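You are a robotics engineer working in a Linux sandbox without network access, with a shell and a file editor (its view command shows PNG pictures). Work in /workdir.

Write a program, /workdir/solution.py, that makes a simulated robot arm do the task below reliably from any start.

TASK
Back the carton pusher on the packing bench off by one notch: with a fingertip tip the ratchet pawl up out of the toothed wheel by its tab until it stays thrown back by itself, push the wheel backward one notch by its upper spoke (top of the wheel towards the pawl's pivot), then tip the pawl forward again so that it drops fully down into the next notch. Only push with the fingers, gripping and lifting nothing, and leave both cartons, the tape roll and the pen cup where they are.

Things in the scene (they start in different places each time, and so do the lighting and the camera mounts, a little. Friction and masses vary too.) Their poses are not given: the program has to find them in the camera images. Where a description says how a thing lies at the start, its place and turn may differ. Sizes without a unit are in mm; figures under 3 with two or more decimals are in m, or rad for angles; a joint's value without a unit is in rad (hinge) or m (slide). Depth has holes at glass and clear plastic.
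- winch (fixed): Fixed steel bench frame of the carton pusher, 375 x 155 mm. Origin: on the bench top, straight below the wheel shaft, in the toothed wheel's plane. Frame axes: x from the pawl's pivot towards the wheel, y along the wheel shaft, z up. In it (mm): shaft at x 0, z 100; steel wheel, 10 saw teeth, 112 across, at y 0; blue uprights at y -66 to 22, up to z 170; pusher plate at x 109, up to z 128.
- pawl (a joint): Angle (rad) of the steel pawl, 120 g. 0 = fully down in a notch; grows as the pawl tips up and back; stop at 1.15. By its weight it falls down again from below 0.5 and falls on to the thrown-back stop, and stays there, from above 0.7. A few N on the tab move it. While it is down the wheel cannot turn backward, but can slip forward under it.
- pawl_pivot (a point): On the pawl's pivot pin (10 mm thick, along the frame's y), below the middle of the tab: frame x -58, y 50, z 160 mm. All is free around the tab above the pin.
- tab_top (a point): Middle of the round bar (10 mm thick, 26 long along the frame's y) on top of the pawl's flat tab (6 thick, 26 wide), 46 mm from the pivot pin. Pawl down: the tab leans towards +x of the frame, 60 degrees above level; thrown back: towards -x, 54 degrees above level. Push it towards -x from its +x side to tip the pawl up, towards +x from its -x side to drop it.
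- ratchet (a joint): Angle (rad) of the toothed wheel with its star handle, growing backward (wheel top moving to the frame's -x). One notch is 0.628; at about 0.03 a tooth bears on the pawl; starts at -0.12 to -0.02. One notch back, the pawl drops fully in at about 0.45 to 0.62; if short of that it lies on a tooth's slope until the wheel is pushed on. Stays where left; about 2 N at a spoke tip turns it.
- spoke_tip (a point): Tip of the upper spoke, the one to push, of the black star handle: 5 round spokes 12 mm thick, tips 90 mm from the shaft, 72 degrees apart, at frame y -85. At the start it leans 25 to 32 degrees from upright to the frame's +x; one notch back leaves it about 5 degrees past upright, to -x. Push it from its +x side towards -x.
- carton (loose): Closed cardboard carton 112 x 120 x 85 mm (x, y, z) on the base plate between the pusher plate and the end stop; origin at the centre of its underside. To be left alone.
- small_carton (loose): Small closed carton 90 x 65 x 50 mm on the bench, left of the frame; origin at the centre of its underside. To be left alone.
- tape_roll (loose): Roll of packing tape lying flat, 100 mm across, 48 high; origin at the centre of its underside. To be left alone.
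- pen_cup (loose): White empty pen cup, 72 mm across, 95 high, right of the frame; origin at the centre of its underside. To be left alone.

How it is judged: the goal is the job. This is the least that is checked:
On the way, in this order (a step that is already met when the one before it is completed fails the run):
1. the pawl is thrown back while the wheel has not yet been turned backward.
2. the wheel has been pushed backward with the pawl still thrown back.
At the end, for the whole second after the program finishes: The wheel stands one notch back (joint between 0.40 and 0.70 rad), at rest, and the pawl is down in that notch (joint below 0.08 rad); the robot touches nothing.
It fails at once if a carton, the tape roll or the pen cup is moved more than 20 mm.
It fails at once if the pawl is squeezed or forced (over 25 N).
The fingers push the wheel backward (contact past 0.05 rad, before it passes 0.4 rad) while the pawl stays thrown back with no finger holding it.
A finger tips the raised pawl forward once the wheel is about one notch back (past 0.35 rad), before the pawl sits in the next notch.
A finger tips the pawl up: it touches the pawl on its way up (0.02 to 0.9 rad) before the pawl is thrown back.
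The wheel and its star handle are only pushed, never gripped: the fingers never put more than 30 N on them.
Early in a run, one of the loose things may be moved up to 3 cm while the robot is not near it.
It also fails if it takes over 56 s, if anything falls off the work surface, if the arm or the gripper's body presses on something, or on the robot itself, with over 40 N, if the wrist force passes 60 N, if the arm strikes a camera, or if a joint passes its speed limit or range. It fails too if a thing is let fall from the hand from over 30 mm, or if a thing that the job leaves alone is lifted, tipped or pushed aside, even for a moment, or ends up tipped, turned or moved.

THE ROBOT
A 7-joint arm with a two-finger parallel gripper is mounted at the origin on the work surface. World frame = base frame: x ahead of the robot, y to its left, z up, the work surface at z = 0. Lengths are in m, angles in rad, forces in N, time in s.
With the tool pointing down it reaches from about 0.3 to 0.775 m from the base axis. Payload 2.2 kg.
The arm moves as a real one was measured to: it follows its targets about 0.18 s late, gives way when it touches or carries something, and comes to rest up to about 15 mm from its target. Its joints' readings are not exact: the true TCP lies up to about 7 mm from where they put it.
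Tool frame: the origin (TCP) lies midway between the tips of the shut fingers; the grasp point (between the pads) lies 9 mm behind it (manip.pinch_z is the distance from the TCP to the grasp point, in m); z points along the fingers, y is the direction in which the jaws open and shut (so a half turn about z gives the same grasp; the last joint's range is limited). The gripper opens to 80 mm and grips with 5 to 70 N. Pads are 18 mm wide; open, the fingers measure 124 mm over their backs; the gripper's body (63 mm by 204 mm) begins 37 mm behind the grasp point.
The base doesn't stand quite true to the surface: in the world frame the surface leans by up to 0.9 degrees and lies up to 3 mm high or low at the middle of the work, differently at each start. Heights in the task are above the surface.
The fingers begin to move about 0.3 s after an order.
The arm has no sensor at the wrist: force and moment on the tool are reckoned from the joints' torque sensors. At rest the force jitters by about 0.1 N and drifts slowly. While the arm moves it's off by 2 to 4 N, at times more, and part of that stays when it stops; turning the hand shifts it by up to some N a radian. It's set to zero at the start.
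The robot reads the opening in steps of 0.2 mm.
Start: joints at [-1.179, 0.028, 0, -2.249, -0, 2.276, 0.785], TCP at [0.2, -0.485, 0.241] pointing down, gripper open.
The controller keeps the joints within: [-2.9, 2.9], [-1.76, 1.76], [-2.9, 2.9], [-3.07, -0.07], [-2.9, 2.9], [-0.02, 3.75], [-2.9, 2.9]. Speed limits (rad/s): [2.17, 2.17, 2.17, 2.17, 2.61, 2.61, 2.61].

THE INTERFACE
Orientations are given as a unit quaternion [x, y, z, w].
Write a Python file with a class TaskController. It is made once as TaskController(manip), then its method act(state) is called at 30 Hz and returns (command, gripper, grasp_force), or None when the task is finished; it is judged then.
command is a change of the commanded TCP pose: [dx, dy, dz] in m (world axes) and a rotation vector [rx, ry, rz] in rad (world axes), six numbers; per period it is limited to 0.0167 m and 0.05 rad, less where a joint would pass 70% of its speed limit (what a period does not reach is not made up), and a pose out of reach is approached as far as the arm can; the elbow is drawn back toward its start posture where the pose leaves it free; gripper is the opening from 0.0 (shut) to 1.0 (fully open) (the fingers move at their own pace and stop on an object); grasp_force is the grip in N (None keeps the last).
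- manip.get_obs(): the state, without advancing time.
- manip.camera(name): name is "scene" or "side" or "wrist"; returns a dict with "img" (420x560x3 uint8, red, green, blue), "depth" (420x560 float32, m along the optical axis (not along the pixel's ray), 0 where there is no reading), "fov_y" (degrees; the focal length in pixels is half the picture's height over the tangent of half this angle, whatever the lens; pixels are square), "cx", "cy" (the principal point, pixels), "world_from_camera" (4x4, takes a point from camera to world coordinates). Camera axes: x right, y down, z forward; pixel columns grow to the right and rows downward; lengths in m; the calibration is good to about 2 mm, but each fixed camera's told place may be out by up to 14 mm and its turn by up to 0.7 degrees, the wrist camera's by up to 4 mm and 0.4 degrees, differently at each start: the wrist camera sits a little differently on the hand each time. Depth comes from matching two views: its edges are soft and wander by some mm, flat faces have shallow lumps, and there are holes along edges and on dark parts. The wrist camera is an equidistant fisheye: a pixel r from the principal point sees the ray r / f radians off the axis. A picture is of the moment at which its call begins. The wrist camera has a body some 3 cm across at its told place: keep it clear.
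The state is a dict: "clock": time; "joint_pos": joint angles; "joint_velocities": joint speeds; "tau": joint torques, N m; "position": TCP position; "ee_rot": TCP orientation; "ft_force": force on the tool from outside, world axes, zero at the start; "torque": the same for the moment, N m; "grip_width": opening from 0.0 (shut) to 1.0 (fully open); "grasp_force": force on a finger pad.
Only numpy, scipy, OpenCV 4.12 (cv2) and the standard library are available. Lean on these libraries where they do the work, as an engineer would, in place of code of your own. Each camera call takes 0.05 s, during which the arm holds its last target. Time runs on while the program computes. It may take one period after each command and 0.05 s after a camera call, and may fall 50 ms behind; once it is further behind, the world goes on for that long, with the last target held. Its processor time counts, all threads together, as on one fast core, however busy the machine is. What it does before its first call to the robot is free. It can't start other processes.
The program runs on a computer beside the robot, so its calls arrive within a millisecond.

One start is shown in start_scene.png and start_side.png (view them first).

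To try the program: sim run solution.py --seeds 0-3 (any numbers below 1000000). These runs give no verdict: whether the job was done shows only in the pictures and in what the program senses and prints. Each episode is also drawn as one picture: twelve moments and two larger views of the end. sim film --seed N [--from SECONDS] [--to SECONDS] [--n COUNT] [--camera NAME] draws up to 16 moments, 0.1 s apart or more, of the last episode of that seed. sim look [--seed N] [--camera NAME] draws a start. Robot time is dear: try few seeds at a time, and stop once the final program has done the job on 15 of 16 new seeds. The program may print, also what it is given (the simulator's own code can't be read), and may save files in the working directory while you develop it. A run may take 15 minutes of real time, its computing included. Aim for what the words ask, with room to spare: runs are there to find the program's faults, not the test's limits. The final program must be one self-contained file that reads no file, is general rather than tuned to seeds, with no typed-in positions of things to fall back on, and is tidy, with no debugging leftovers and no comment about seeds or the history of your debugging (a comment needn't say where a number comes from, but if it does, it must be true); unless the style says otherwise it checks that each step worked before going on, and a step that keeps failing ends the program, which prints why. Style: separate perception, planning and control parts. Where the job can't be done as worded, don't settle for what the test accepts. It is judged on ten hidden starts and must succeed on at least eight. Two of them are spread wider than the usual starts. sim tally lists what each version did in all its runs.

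View /workdir/start_scene.png

View /workdir/start_side.png

```bash
cd /workdir; ls -la; sim --help; sim run --help; sim look --help; sim film --help; nproc; python3 -c "import matplotlib; print(matplotlib.__version__)"; python3 --version
```

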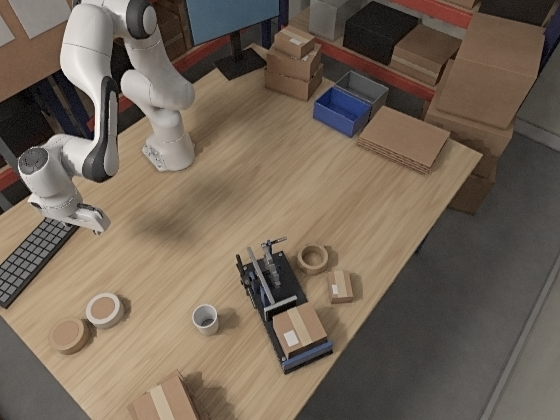

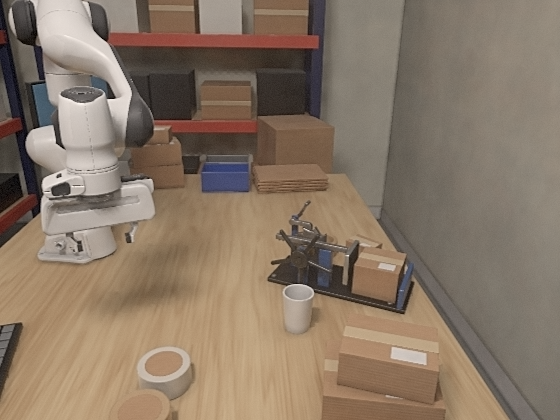

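```text
total 660
drwxr-xr-x  3 agent agent   4096 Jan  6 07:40 .
drwxr-xr-x 23 root  root    4096 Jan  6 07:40 ..
drwxr-xr-x  2 agent agent   4096 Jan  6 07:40 pics
-rw-r--r--  1 agent agent 340958 Jan  1  1970 start_scene.png
-rw-r--r--  1 agent agent 317716 Jan  1  1970 start_side.png
usage: sim [-h] {run,look,film,tally} ...

positional arguments:
  {run,look,film,tally}

options:
  -h, --help            show this help message and exit
usage: sim run [-h] [--seeds SEEDS] [--film] program

positional arguments:
  program

options:
  -h, --help     show this help message and exit
  --seeds SEEDS
  --film
usage: sim look [-h] [--seed SEED] [--camera CAMERA]

options:
  -h, --help       show this help message and exit
  --seed SEED
  --camera CAMERA
usage: sim film [-h] [--seed SEED] [--from START] [--to STOP] [--n N]
                [--camera CAMERA]

options:
  -h, --help       show this help message and exit
  --seed SEED
  --from START
  --to STOP
  --n N
  --camera CAMERA
4
Python 3.13.15
Traceback (most recent call last):
  File "<string>", line 1, in <module>
    import matplotlib; print(matplotlib.__version__)
    ^^^^^^^^^^^^^^^^^
ModuleNotFoundError: No module named 'matplotlib'
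```

```bash
cd /workdir; sim look --seed 0; sim look --seed 0 --camera wrist; sim look --seed 1 --camera side; sim tally; ls pics; python3 -c "
import cv2
a=cv2.imread('start_scene.png')[220:390,180:380];b=cv2.imread('start_side.png')[180:350,240:440]
cv2.imwrite('pics/z.png',cv2.resize(cv2.hconcat([a,b]),None,fx=4,fy=4,interpolation=cv2.INTER_CUBIC))"
```

View /workdir/pics/z.png

```text
picture: /workdir/pics/look_1.png
picture: /workdir/pics/look_2.png
picture: /workdir/pics/look_3.png
no runs yet
look_1.png
look_2.png
look_3.png
```

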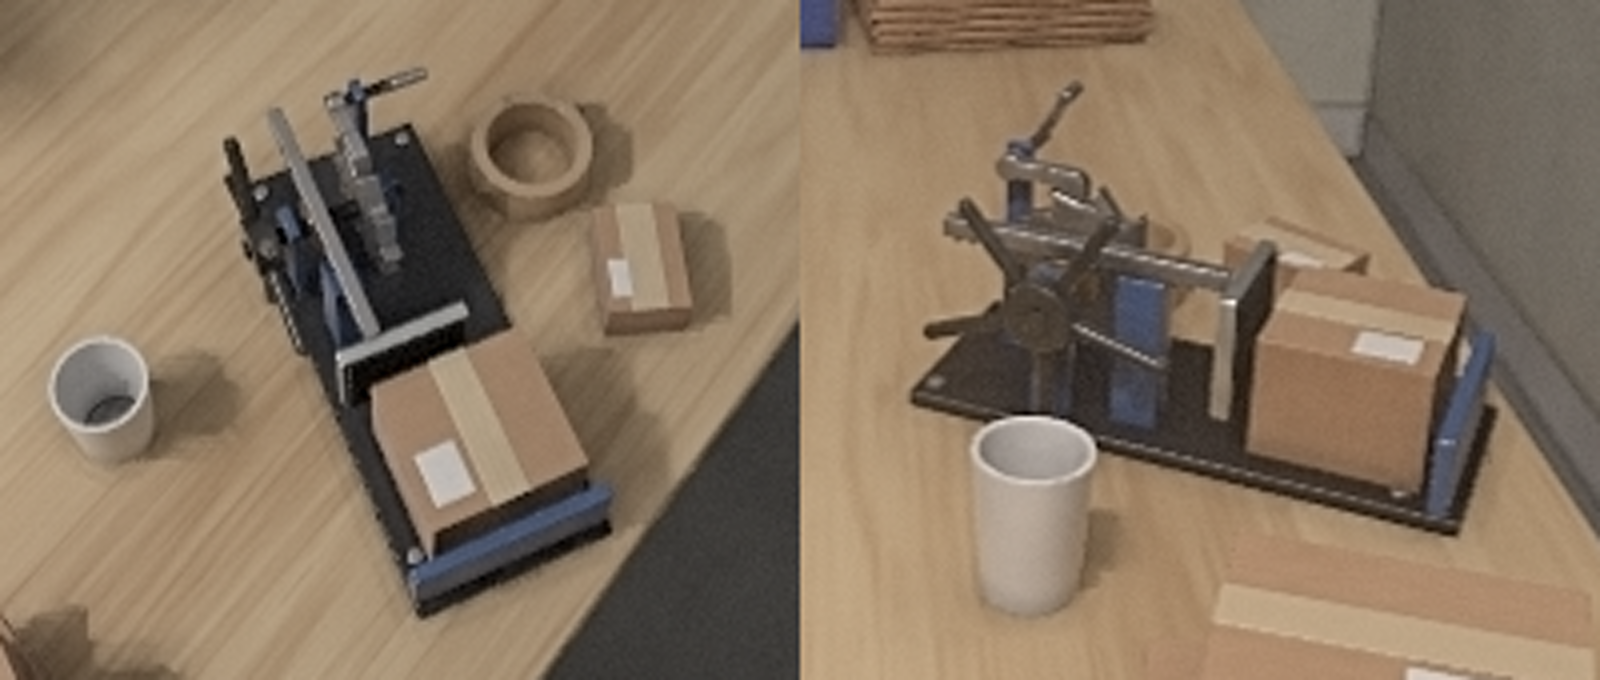

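View /workdir/pics/look_1.png

View /workdir/pics/look_2.png

View /workdir/pics/look_3.png

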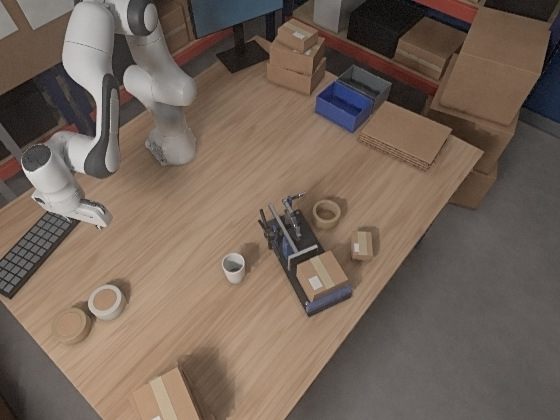

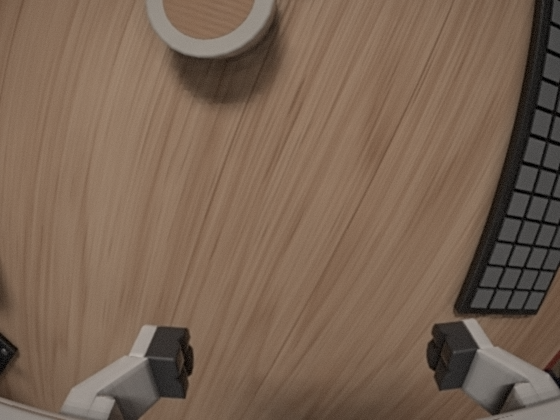

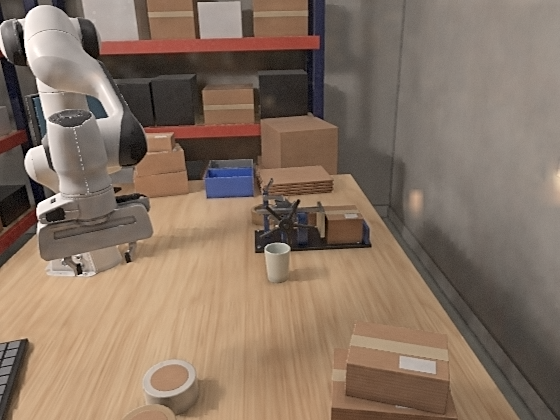

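```bash
cd /workdir; mkdir -p data; cat > grab.py <<'E'
import numpy as np, pickle, time, os
class TaskController:
    def __init__(s, m):
        s.m=m
    def act(s, st):
        d={n:s.m.camera(n) for n in ('scene','side','wrist')}
        d['st']=st
        k=0
        while os.path.exists(f'data/start{k}.pkl'): k+=1
        pickle.dump(d,open(f'data/start{k}.pkl','wb'))
        print(k,st, s.m.pinch_z, [x for x in dir(s.m) if x[0]!='_'])
        for n in ('scene','side','wrist'): print(n,{k:v for k,v in d[n].items() if k not in('img','depth')})
        return None
E
sim run grab.py --seeds 0; for s in 1 2 3 4 5; do sim run grab.py --seeds $s | tail -2; done; ls data
```

```text
seed 0: ran (1.45 s)
  peaks (forces smoothed over 0.04 s; joint_speed as a share of its limit): {'wrist_N': 0.08, 'joint_speed': 0.0}
  printed:
    0 {'clock': 0.0, 'joint_pos': array([-1.17909824e+00,  2.64731457e-02,  1.24136683e-04, -2.24802055e+00,
            7.67273314e-08,  2.27614861e+00,  7.85409245e-01]), 'joint_velocities': array([-0.00187746, -0.00040387, -0.00159253,  0.00021515,  0.00074128,
            0.00331326,  0.00011592]), 'tau': array([ -0.11057889, -28.70491447,  -0.05112405,  20.76883437,
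             0.47919803,   2.22502522,   0.22063444]), 'position': array([ 0.20062188, -0.48554711,  0.24209016]), 'ee_rot': array([ 8.31222242e-01, -5.55939655e-01,  6.88738247e-04,  4.58619314e-04]), 'ft_force': array([0., 0., 0.]), 'torque': array([-0.00156379, -0.00101152, -0.00235219]), 'grasp_force': 0.0, 'grip_width': 1.0002484472049689} 0.0088 ['MotionError', 'camera', 'get_obs', 'pinch_z']
    scene {'fov_y': 53.91586488426546, 'cx': 281.46379673455965, 'cy': 209.32398710816761, 'world_from_camera': array([[ 0.77128149,  0.52384021, -0.3615471 ,  1.04721082],
           [ 0.63646346, -0.62915743,  0.44617844, -0.62656574],
           [ 0.00625616, -0.57424069, -0.81866262,  1.26628672],
           [ 0.        ,  0.        ,  0.        ,  1.        ]])}
    side {'fov_y': 49.837514119650734, 'cx': 279.14399722806616, 'cy': 214.67821517561387, 'world_from_camera': array([[ 0.99893778, -0.01406307,  0.0438811 ,  0.50782544],
           [-0.04600591, -0.35818006,  0.93251836, -1.29613365],
           [ 0.00260326, -0.93354661, -0.35844658,  0.62478323],
           [ 0.        ,  0.        ,  0.        ,  1.        ]])}
    wrist {'fov_y': 58.99069387300245, 'cx': 285.1963931806632, 'cy': 209.81063819031115, 'world_from_camera': array([[-9.24725970e-01, -3.54092867e-01, -1.39642836e-01,
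             2.37692201e-01],
           [-3.80632772e-01,  8.59515987e-01,  3.41102567e-01,
            -5.57498260e-01],
           [-7.56736149e-04,  3.68579042e-01, -9.29596104e-01,
             3.35025323e-01],
           [ 0.00000000e+00,  0.00000000e+00,  0.00000000e+00,
             1.00000000e+00]])}
1 run
             1.00000000e+00]])}
1 run
             1.00000000e+00]])}
1 run
             1.00000000e+00]])}
1 run
             1.00000000e+00]])}
1 run
             1.00000000e+00]])}
1 run
start0.pkl
start1.pkl
start2.pkl
start3.pkl
start4.pkl
start5.pkl
```

```bash
cd /workdir; cat > util.py <<'E'
import numpy as np, cv2, pickle
from scipy.spatial.transform import Rotation as R
def cloud(c,fish=False):
    d=c['depth'];h,w=d.shape;f=h/2/np.tan(np.radians(c['fov_y'])/2)
    u,v=np.meshgrid((np.arange(w)-c['cx'])/f,(np.arange(h)-c['cy'])/f)
    if fish:
        r=np.hypot(u,v)+1e-9;k=np.tan(r)/r;u=u*k;v=v*k
    P=np.stack([u*d,v*d,d],-1);T=c['world_from_camera']
    return P@T[:3,:3].T+T[:3,3],d>0
def ortho(P,C,ax,lo,hi,res,zax,sgn=1,zr=None,rad=1):
    W=int((hi[0]-lo[0])/res);H=int((hi[1]-lo[1])/res)
    im=np.zeros((H,W,3),np.uint8)+np.uint8([0,60,0])
    o=np.argsort(sgn*P[:,zax]);P=P[o];C=C[o]
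    if zr is not None:
        C=cv2.applyColorMap(np.uint8(np.clip((P[:,zax]-zr[0])/(zr[1]-zr[0]),0,1)*255)[:,None],cv2.COLORMAP_TURBO)[:,0]
    else: C=C[:,::-1]
    i=((P[:,ax[0]]-lo[0])/res).astype(int);j=((hi[1]-P[:,ax[1]])/res).astype(int)
    I=np.repeat(i,rad*rad)+np.tile(np.arange(rad*rad)%rad,len(i));J=np.repeat(j,rad*rad)+np.tile(np.arange(rad*rad)//rad,len(i));C=np.repeat(C,rad*rad,0)
    m=(I>=0)&(I<W)&(J>=0)&(J<H)
    im[J[m],I[m]]=C[m]
    return im
E
python3 -c "
from util import *
rows=[]
for k in range(6):
    d=pickle.load(open(f'data/start{k}.pkl','rb'))
    r=[]
    for n,zr in (('scene',None),('scene',(-.01,.21)),('side',(-.01,.21))):
        P,m=cloud(d[n]); r.append(ortho(P[m],d[n]['img'][m],(0,1),(.25,-.35),(.95,.35),.0022,2,zr=zr,rad=2))
    rows.append(cv2.hconcat(r))
cv2.imwrite('pics/z.png',cv2.hconcat([cv2.vconcat(rows[:3]),cv2.vconcat(rows[3:])]))
st=d['st'];T=np.eye(4);T[:3,:3]=R.from_quat(st['ee_rot']).as_matrix();T[:3,3]=st['position'];print(T);print(np.linalg.inv(T)@d['wrist']['world_from_camera'])
"
```

View /workdir/pics/z.png

```text
[[ 3.81886286e-01 -9.24209100e-01  6.35534829e-04  2.00625769e-01]
 [-9.24207848e-01 -3.81886815e-01 -1.52149884e-03 -4.85542867e-01]
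 [ 1.64888545e-03 -6.32673391e-06 -9.99998641e-01  2.42085188e-01]
 [ 0.00000000e+00  0.00000000e+00  0.00000000e+00  1.00000000e+00]]
[[-1.34984109e-03 -9.28986630e-01 -3.70110820e-01  8.08139171e-02]
 [ 9.99998809e-01 -9.77081311e-04 -1.19462601e-03 -6.77892100e-03]
 [ 7.48163222e-04 -3.70111992e-01  9.28986843e-01 -9.28028059e-02]
 [ 0.00000000e+00  0.00000000e+00  0.00000000e+00  1.00000000e+00]]
```

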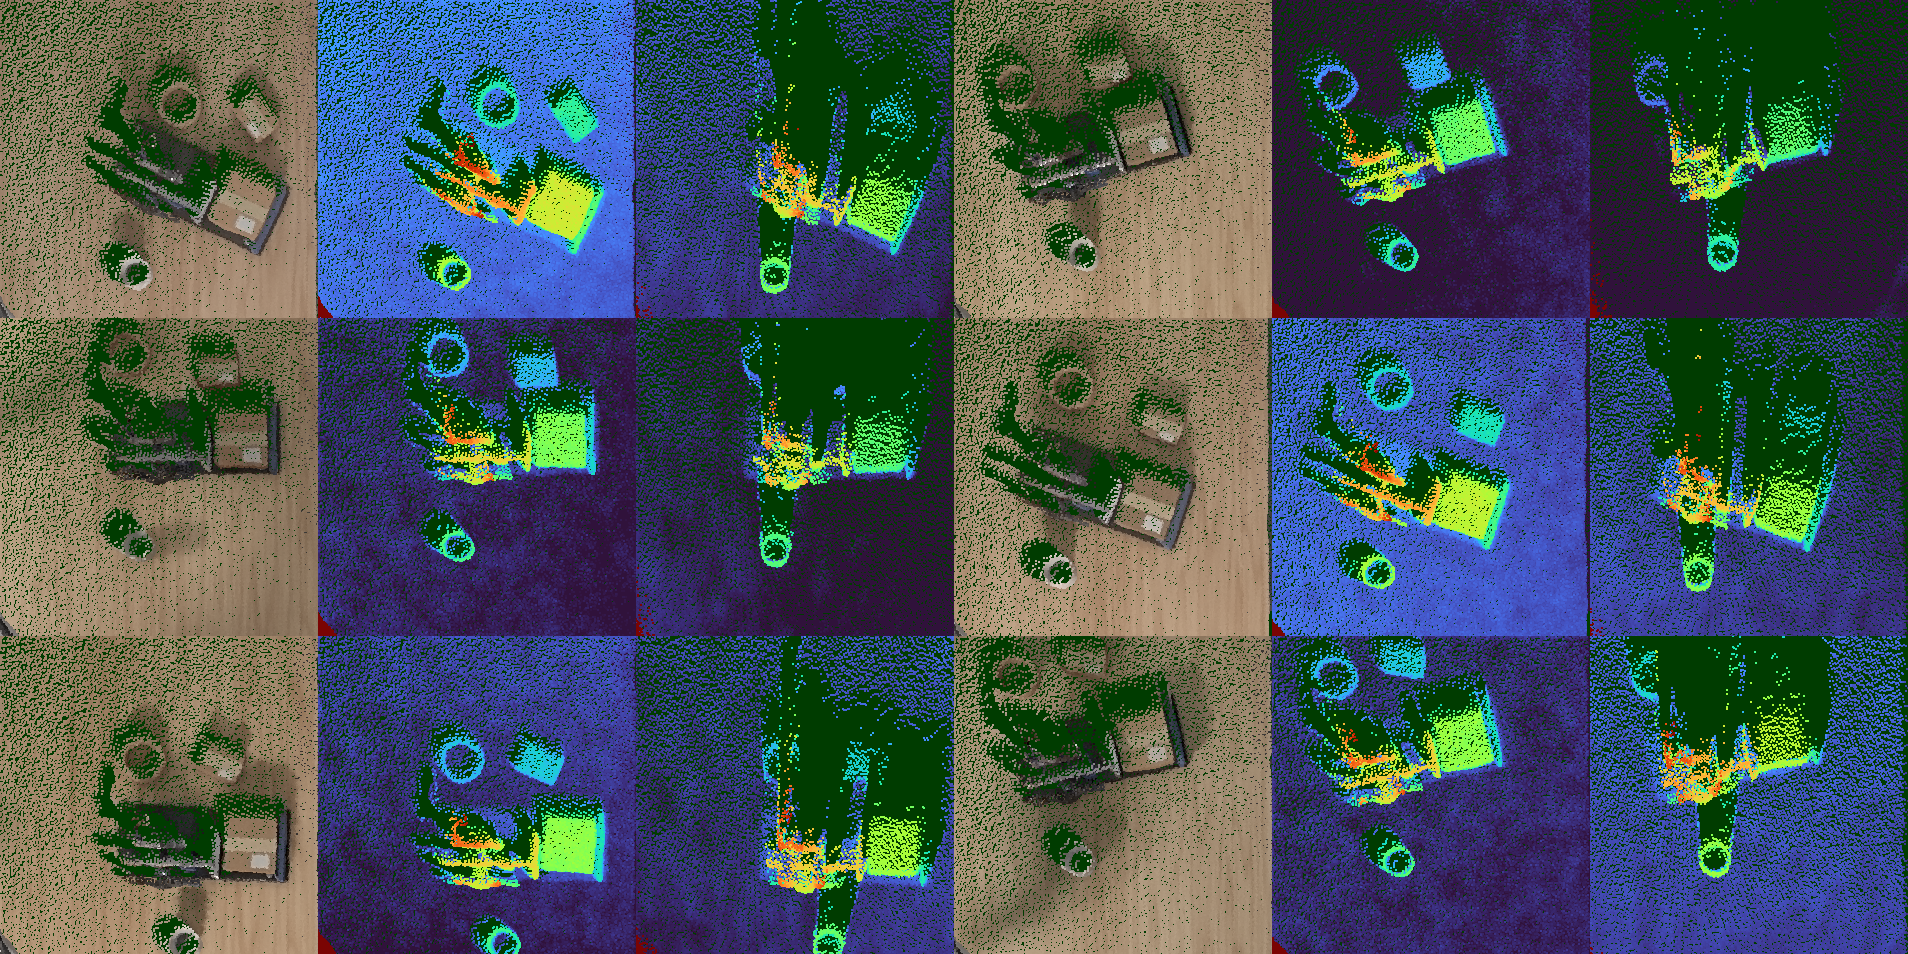

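```bash
cd /workdir; cat > grab2.py <<'E'
import numpy as np, pickle
from scipy.spatial.transform import Rotation as R
class TaskController:
    def __init__(s, m):
        s.m=m; s.g=s.run(); s.log=[]; s.views=[]
    def act(s, st):
        s.st=st
        c=next(s.g,None)
        if c is None:
            pickle.dump((s.views,s.log),open('data/views0.pkl','wb')); return None
        s.log.append((st,s.p.copy(),s.r.as_quat()))
        return c,0.0,20
    def go(s,p,yaw,T,wait=0.8):
        r1=R.from_euler('z',yaw)*R.from_euler('x',np.pi)
        dp=p-s.p; dr=(r1*s.r.inv()).as_rotvec(); n=int(T*30); u0=0
        for i in range(1,n+1):
            t=i/n;u=t**3*(10-15*t+6*t*t)
            s.p=s.p+dp*(u-u0); s.r=R.from_rotvec(dr*(u-u0))*s.r
            yield np.r_[dp,dr]*(u-u0); u0=u
        for i in range(int(wait*30)): yield np.zeros(6)
        print(np.round((s.st['position']-s.p)*1000,1),np.round(np.degrees((R.from_quat(s.st['ee_rot'])*s.r.inv()).as_rotvec()),2),np.round(s.st['ft_force'],1),np.round(s.st['joint_pos'],2))
    def run(s):
        s.p=s.st['position'].copy(); s.r=R.from_quat(s.st['ee_rot'])
        o=np.array([.595,-.005,0]);y=np.radians(-27);F=R.from_euler('z',y)
        yield from s.go(s.p+[0.03,0.03,.1],-1.1,1,0)
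        for p,a,T in [((0,0,.33),0,3),((-.03,-.02,.26),0,1.2),((-.03,.05,.25),0,1),((0,-.085,.24),0,1.2),((0.1,0,.28),0,1.2),((0,-.02,.30),-90,2.5),((-.04,.05,.245),-90,1.2),((0,-.085,.24),-90,1.3),((0,-.1,.28),-45,1.5),((-.04,.03,.27),60,3)]:
            yield from s.go(o+F.apply(p),y+np.radians(a),T)
            c=s.m.camera('wrist');c['st']=s.st;s.views.append(c)
E
sim run grab2.py --seeds 0; python3 -c "
from util import *
V,L=pickle.load(open('data/views0.pkl','rb'))
ims=[v['img'][...,::-1] for v in V]+[np.zeros((420,560,3),np.uint8)]*2
cv2.imwrite('pics/z.png',cv2.vconcat([cv2.hconcat(ims[i:i+3]) for i in range(0,12,3)]))
ims=[cv2.applyColorMap(np.uint8(np.clip(v['depth']/.45,0,1)*255),cv2.COLORMAP_TURBO) for v in V]+[np.zeros((420,560,3),np.uint8)]*2
cv2.imwrite('pics/z2.png',cv2.vconcat([cv2.hconcat(ims[i:i+3]) for i in range(0,12,3)]))
"
```

View /workdir/pics/z.png

View /workdir/pics/z2.png

```text
seed 0: ran (27.9 s)
  peaks (forces smoothed over 0.04 s; joint_speed as a share of its limit): {'wrist_N': 1.14, 'joint_speed': 0.45}
  printed:
    [-1.4 -1.8 -6.1] [-0.59 -0.03 -0.35] [-0.4  1.3 -1.1] [-1.14 -0.13  0.03 -2.17  0.    2.06  0.79]
    [-4.   0.3 -1.2] [ 0.13 -0.46  0.32] [-7.5  0.  -1.5] [-0.29  0.12  0.3  -1.9  -0.04  2.02  1.27]
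    [ 6.5 -1.1 -1.8] [-0.67  0.94 -0.15] [-5.9  1.  -1.6] [-0.16  0.13  0.15 -2.07 -0.04  2.18  1.27]
    [-6.  -2.4  0.4] [-0.55  0.23  0.8 ] [-7.6 -0.8  0.6] [-0.02  0.19  0.11 -2.01 -0.04  2.19  1.36]
    [ 6.7 -2.  -1.7] [-1.33  1.09 -1.11] [-6.2  0.4 -0.1] [-0.12  0.16 -0.02 -2.08 -0.03  2.22  1.15]
    [-4.8 -3.5  0.1] [-1.08 -0.28  0.94] [-6.7  1.1 -1. ] [-0.08  0.44  0.01 -1.56 -0.02  2.01  1.18]
    [ 6.3 -2.1 -1.2] [-0.59  0.94  0.92] [ 5.7 -3.6 -2.3] [ 0.05  0.16 -0.09 -1.91  0.    2.06  2.77]
    [ 1.7 -2.3  2.5] [-0.88  0.61  0.94] [ 3.4 -2.8 -2.1] [ 0.29  0.2  -0.2  -2.01  0.03  2.19  2.89]
    [ 6.2 -0.5 -2.1] [-0.94  1.1  -1.19] [ 5.  -2.7 -0. ] [ 0.12  0.17 -0.27 -2.08  0.03  2.22  2.69]
    [ 4.8  3.3 -4.7] [ 0.42 -0.17 -1.71] [-0.1  1.1 -1.7] [-0.05  0.09 -0.12 -2.08  0.02  2.17  1.89]
    [-6.2  2.2  0.8] [ 0.36  0.14 -1.73] [-11.3  -9.    0.4] [-0.    0.11  0.08 -2.06 -0.    2.17  0.31]
seed 0 drawn, picture: /workdir/pics/film_7_0.png
1 run
```

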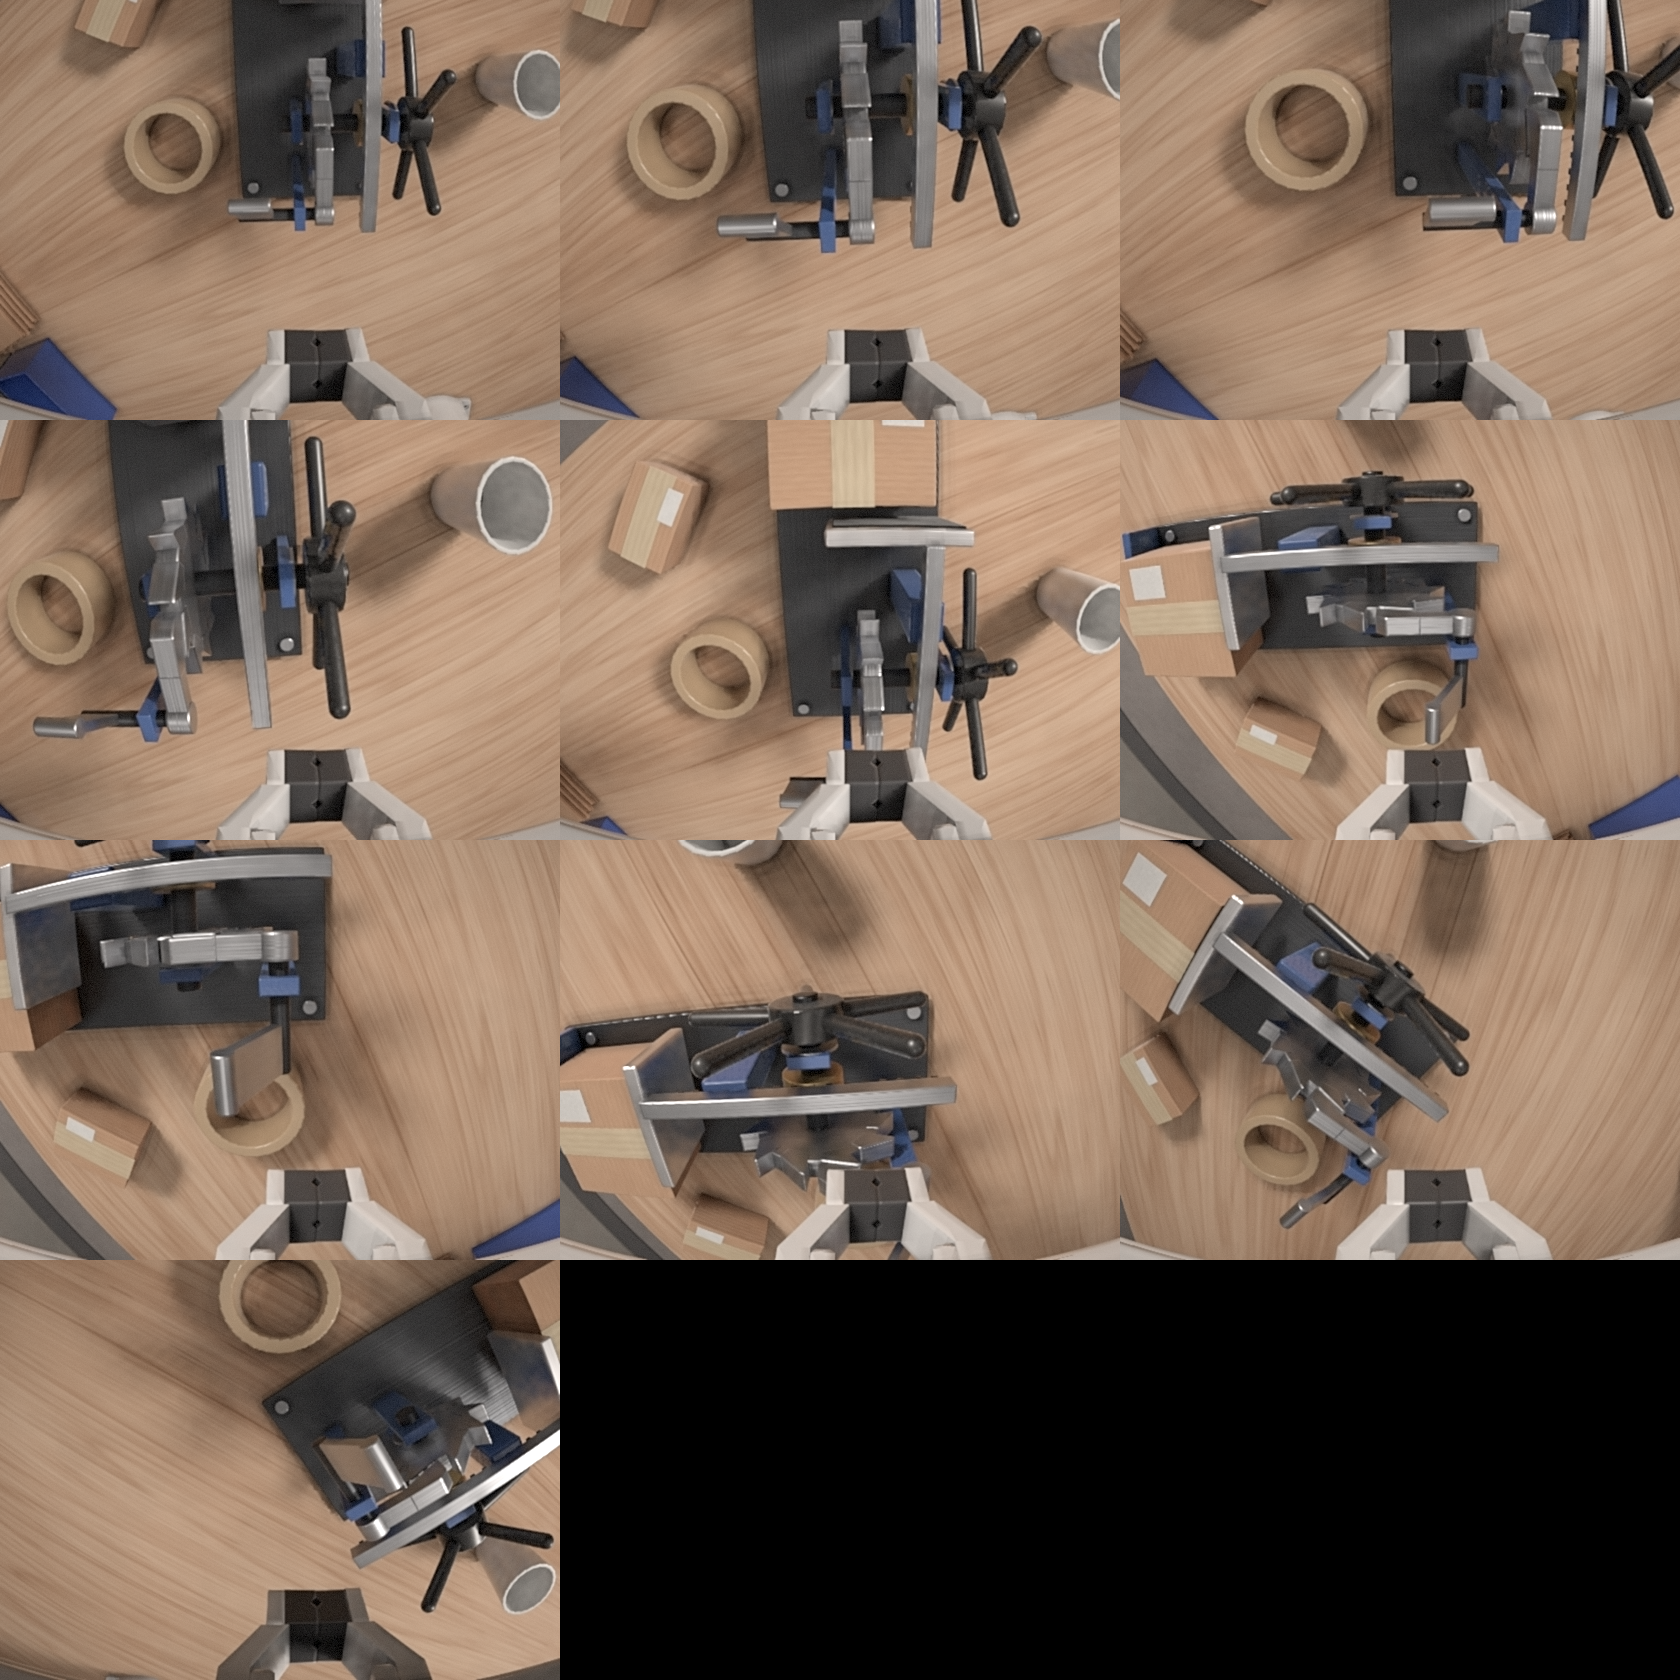

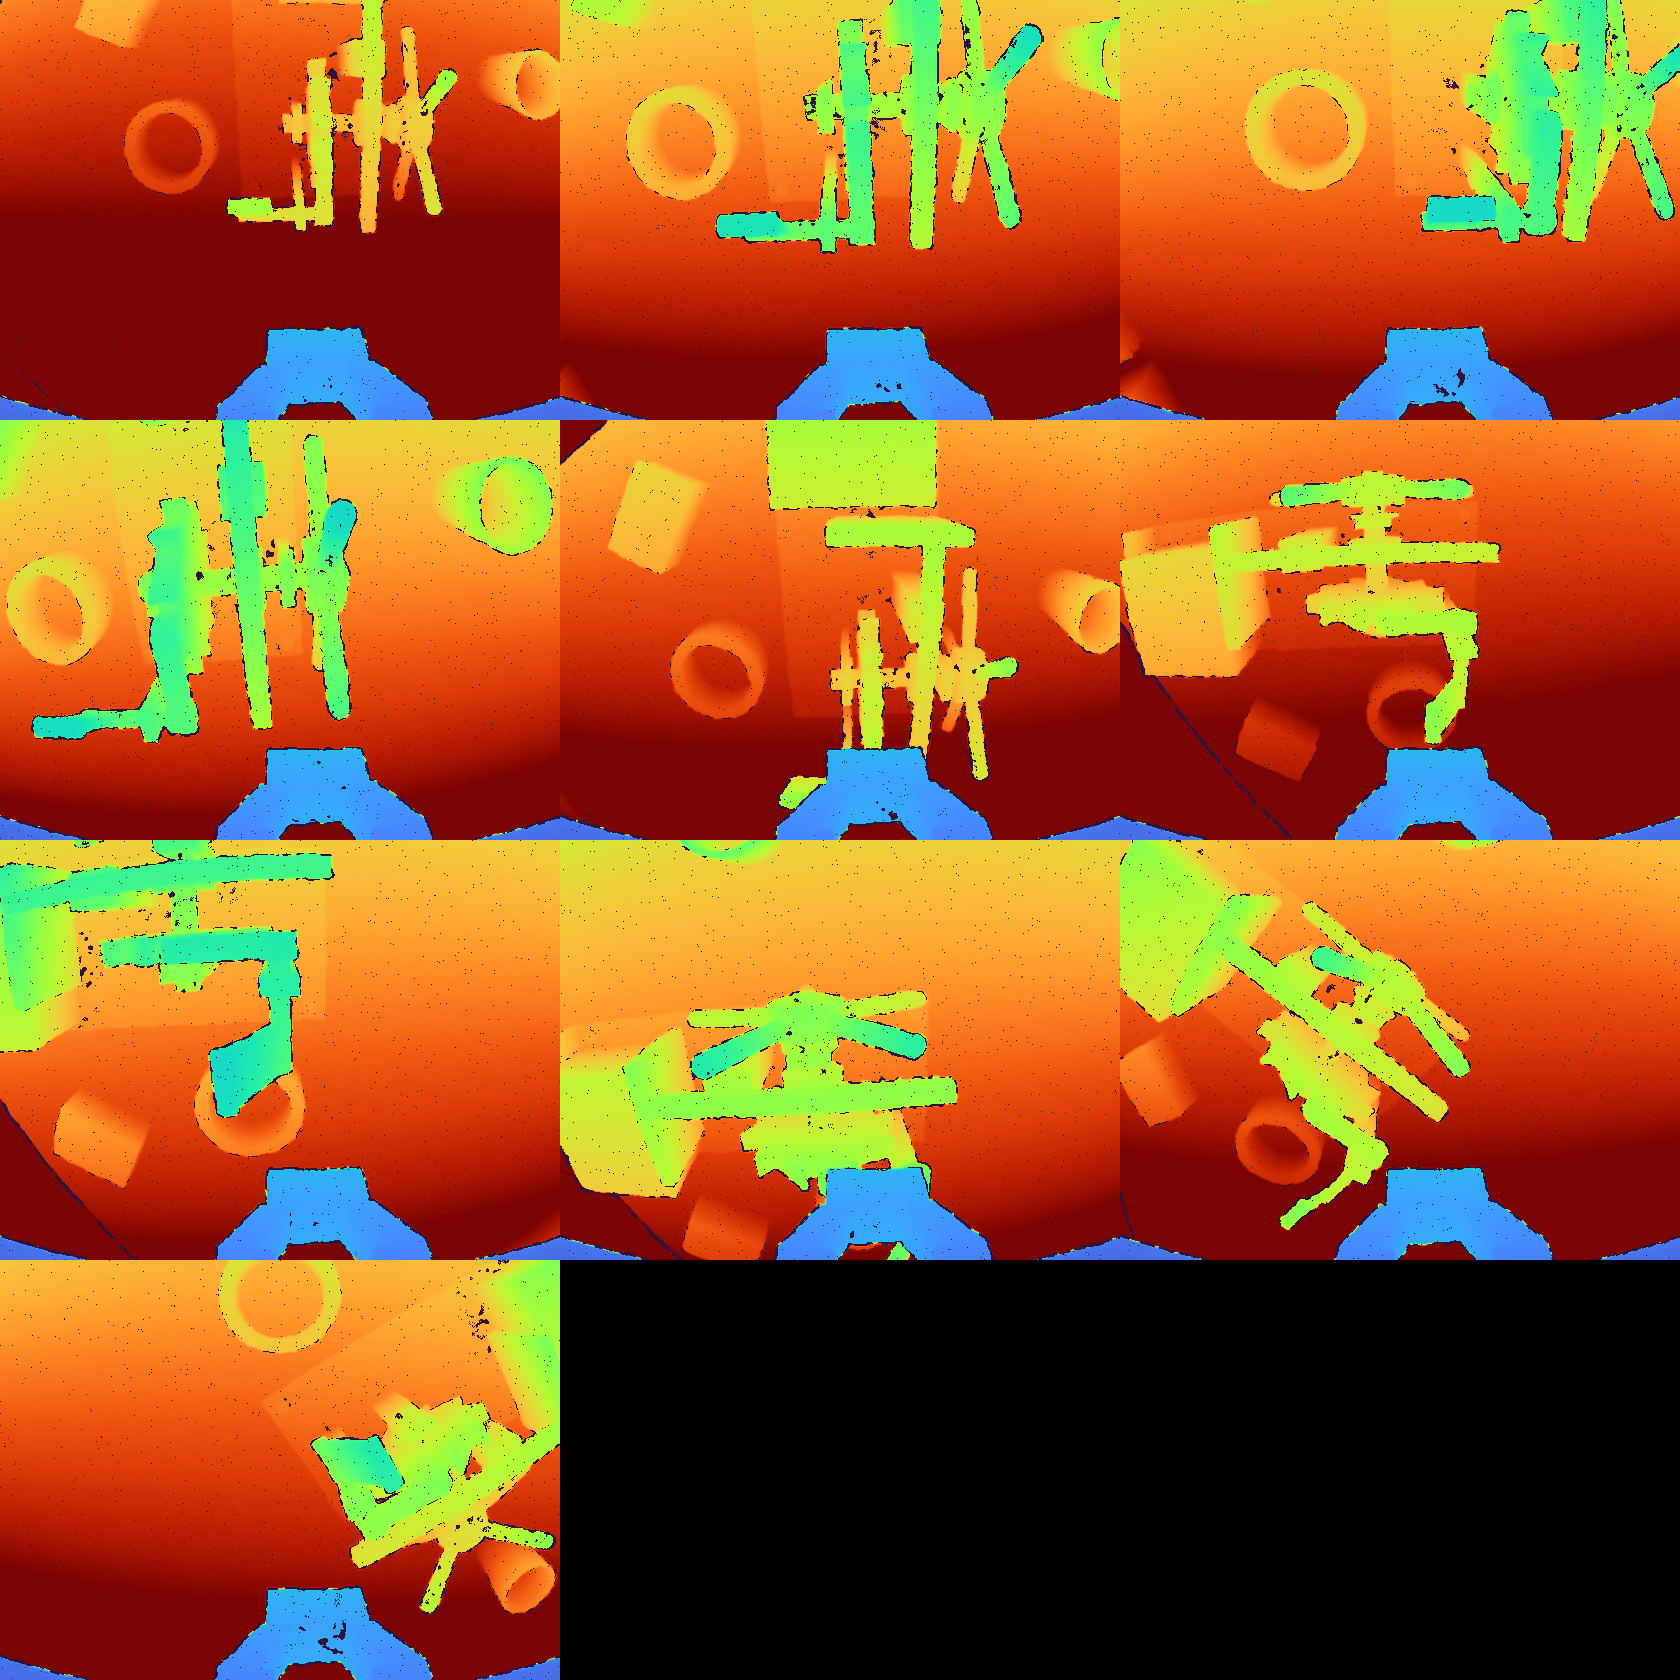

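```bash
cd /workdir; cat >> util.py <<'E'
def clean(c):
    d=c['depth'];k=np.ones((3,3),np.uint8)
    return (cv2.dilate(d,k)-cv2.erode(d,k)<.006)&(d>0)
def tool(st):
    T=np.eye(4);T[:3,:3]=R.from_quat(st['ee_rot']).as_matrix();T[:3,3]=st['position'];return T
def grid(im,lo,hi,res,step=.02):
    im=im.copy();g=im.copy()
    for x in np.arange(np.ceil(lo[0]/step)*step,hi[0],step):
        i=int((x-lo[0])/res);cv2.line(g,(i,0),(i,im.shape[0]),(255,255,255),1);cv2.putText(im,f'{x*1000:.0f}',(i+1,10),0,.35,(0,255,255))
    for y in np.arange(np.ceil(lo[1]/step)*step,hi[1],step):
        j=int((hi[1]-y)/res);cv2.line(g,(0,j),(im.shape[1],j),(255,255,255),1);cv2.putText(im,f'{y*1000:.0f}',(1,j-1),0,.35,(0,255,255))
    return cv2.addWeighted(im,.8,g,.2,0)
E
cat > a1.py <<'E'
from util import *
V,L=pickle.load(open('data/views0.pkl','rb'))
o=np.array([.595,-.005,0]);F=R.from_euler('z',np.radians(-27))
ims=[]
for i,v in enumerate(V):
    P,m=cloud(v,True);m=clean(v)
    T=tool(v['st']);Pt=(P[m]-T[:3,3])@T[:3,:3]
    print(np.round((np.linalg.inv(T)@v['world_from_camera'])[:3,3]*1000,1),end=' ')
    Q=F.inv().apply(P[m]-o);C=v['img'][m]
    t=(abs(Q[:,2])<.02)&(abs(Q[:,1])>.1)&(np.hypot(Q[:,0],Q[:,1])<.3)
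    A=np.c_[Q[t,:2],np.ones(t.sum())];w=np.linalg.lstsq(A,Q[t,2],rcond=None)[0];print(w.round(4),np.std(A@w-Q[t,2]).round(4))
    k=Pt[:,2]>.004
    if i in(0,1,2,3,5,6,7,9):ims.append(grid(ortho(Q[k],C[k],(0,1),(-.12,-.12),(.14,.1),.00055,2,zr=(0,.21),rad=2),(-.12,-.12),(.14,.1),.00055))
    if i==1:
        k=~k;fi=[grid(ortho(Pt[k],C[k],a,(-.04,-.06),(.04,.02),.0002,z,rad=2,zr=zr),(-.04,-.06),(.04,.02),.0002,.01) for a,z,zr in(((1,2),0,(0,.02)),((0,2),1,(-.02,.02)))]
        cv2.imwrite('pics/z2.png',cv2.hconcat(fi))
cv2.imwrite('pics/z.png',cv2.vconcat([cv2.hconcat(ims[:4]),cv2.hconcat(ims[4:])]))
E
python3 a1.py
```

View /workdir/pics/z.png

View /workdir/pics/z2.png

```text
[ 80.8  -6.8 -92.8] [0.0161 0.0045 0.0079] 0.0009
[ 80.8  -6.8 -92.8] [0.0154 0.0058 0.0083] 0.0009
[ 80.8  -6.8 -92.8] [0.016  0.008  0.0086] 0.0008
[ 80.8  -6.8 -92.8] [0.0145 0.0043 0.0076] 0.0011
[ 80.8  -6.8 -92.8] [0.016  0.0025 0.0065] 0.001
[ 80.8  -6.8 -92.8] [ 0.0241 -0.0006  0.0076] 0.001
[ 80.8  -6.8 -92.8] [0.0242 0.0032 0.0092] 0.0009
[ 80.8  -6.8 -92.8] [ 0.022  -0.0013  0.007 ] 0.0009
[ 80.8  -6.8 -92.8] [0.0188 0.002  0.0073] 0.001
[ 80.8  -6.8 -92.8] [0.0108 0.0027 0.0086] 0.0008
```

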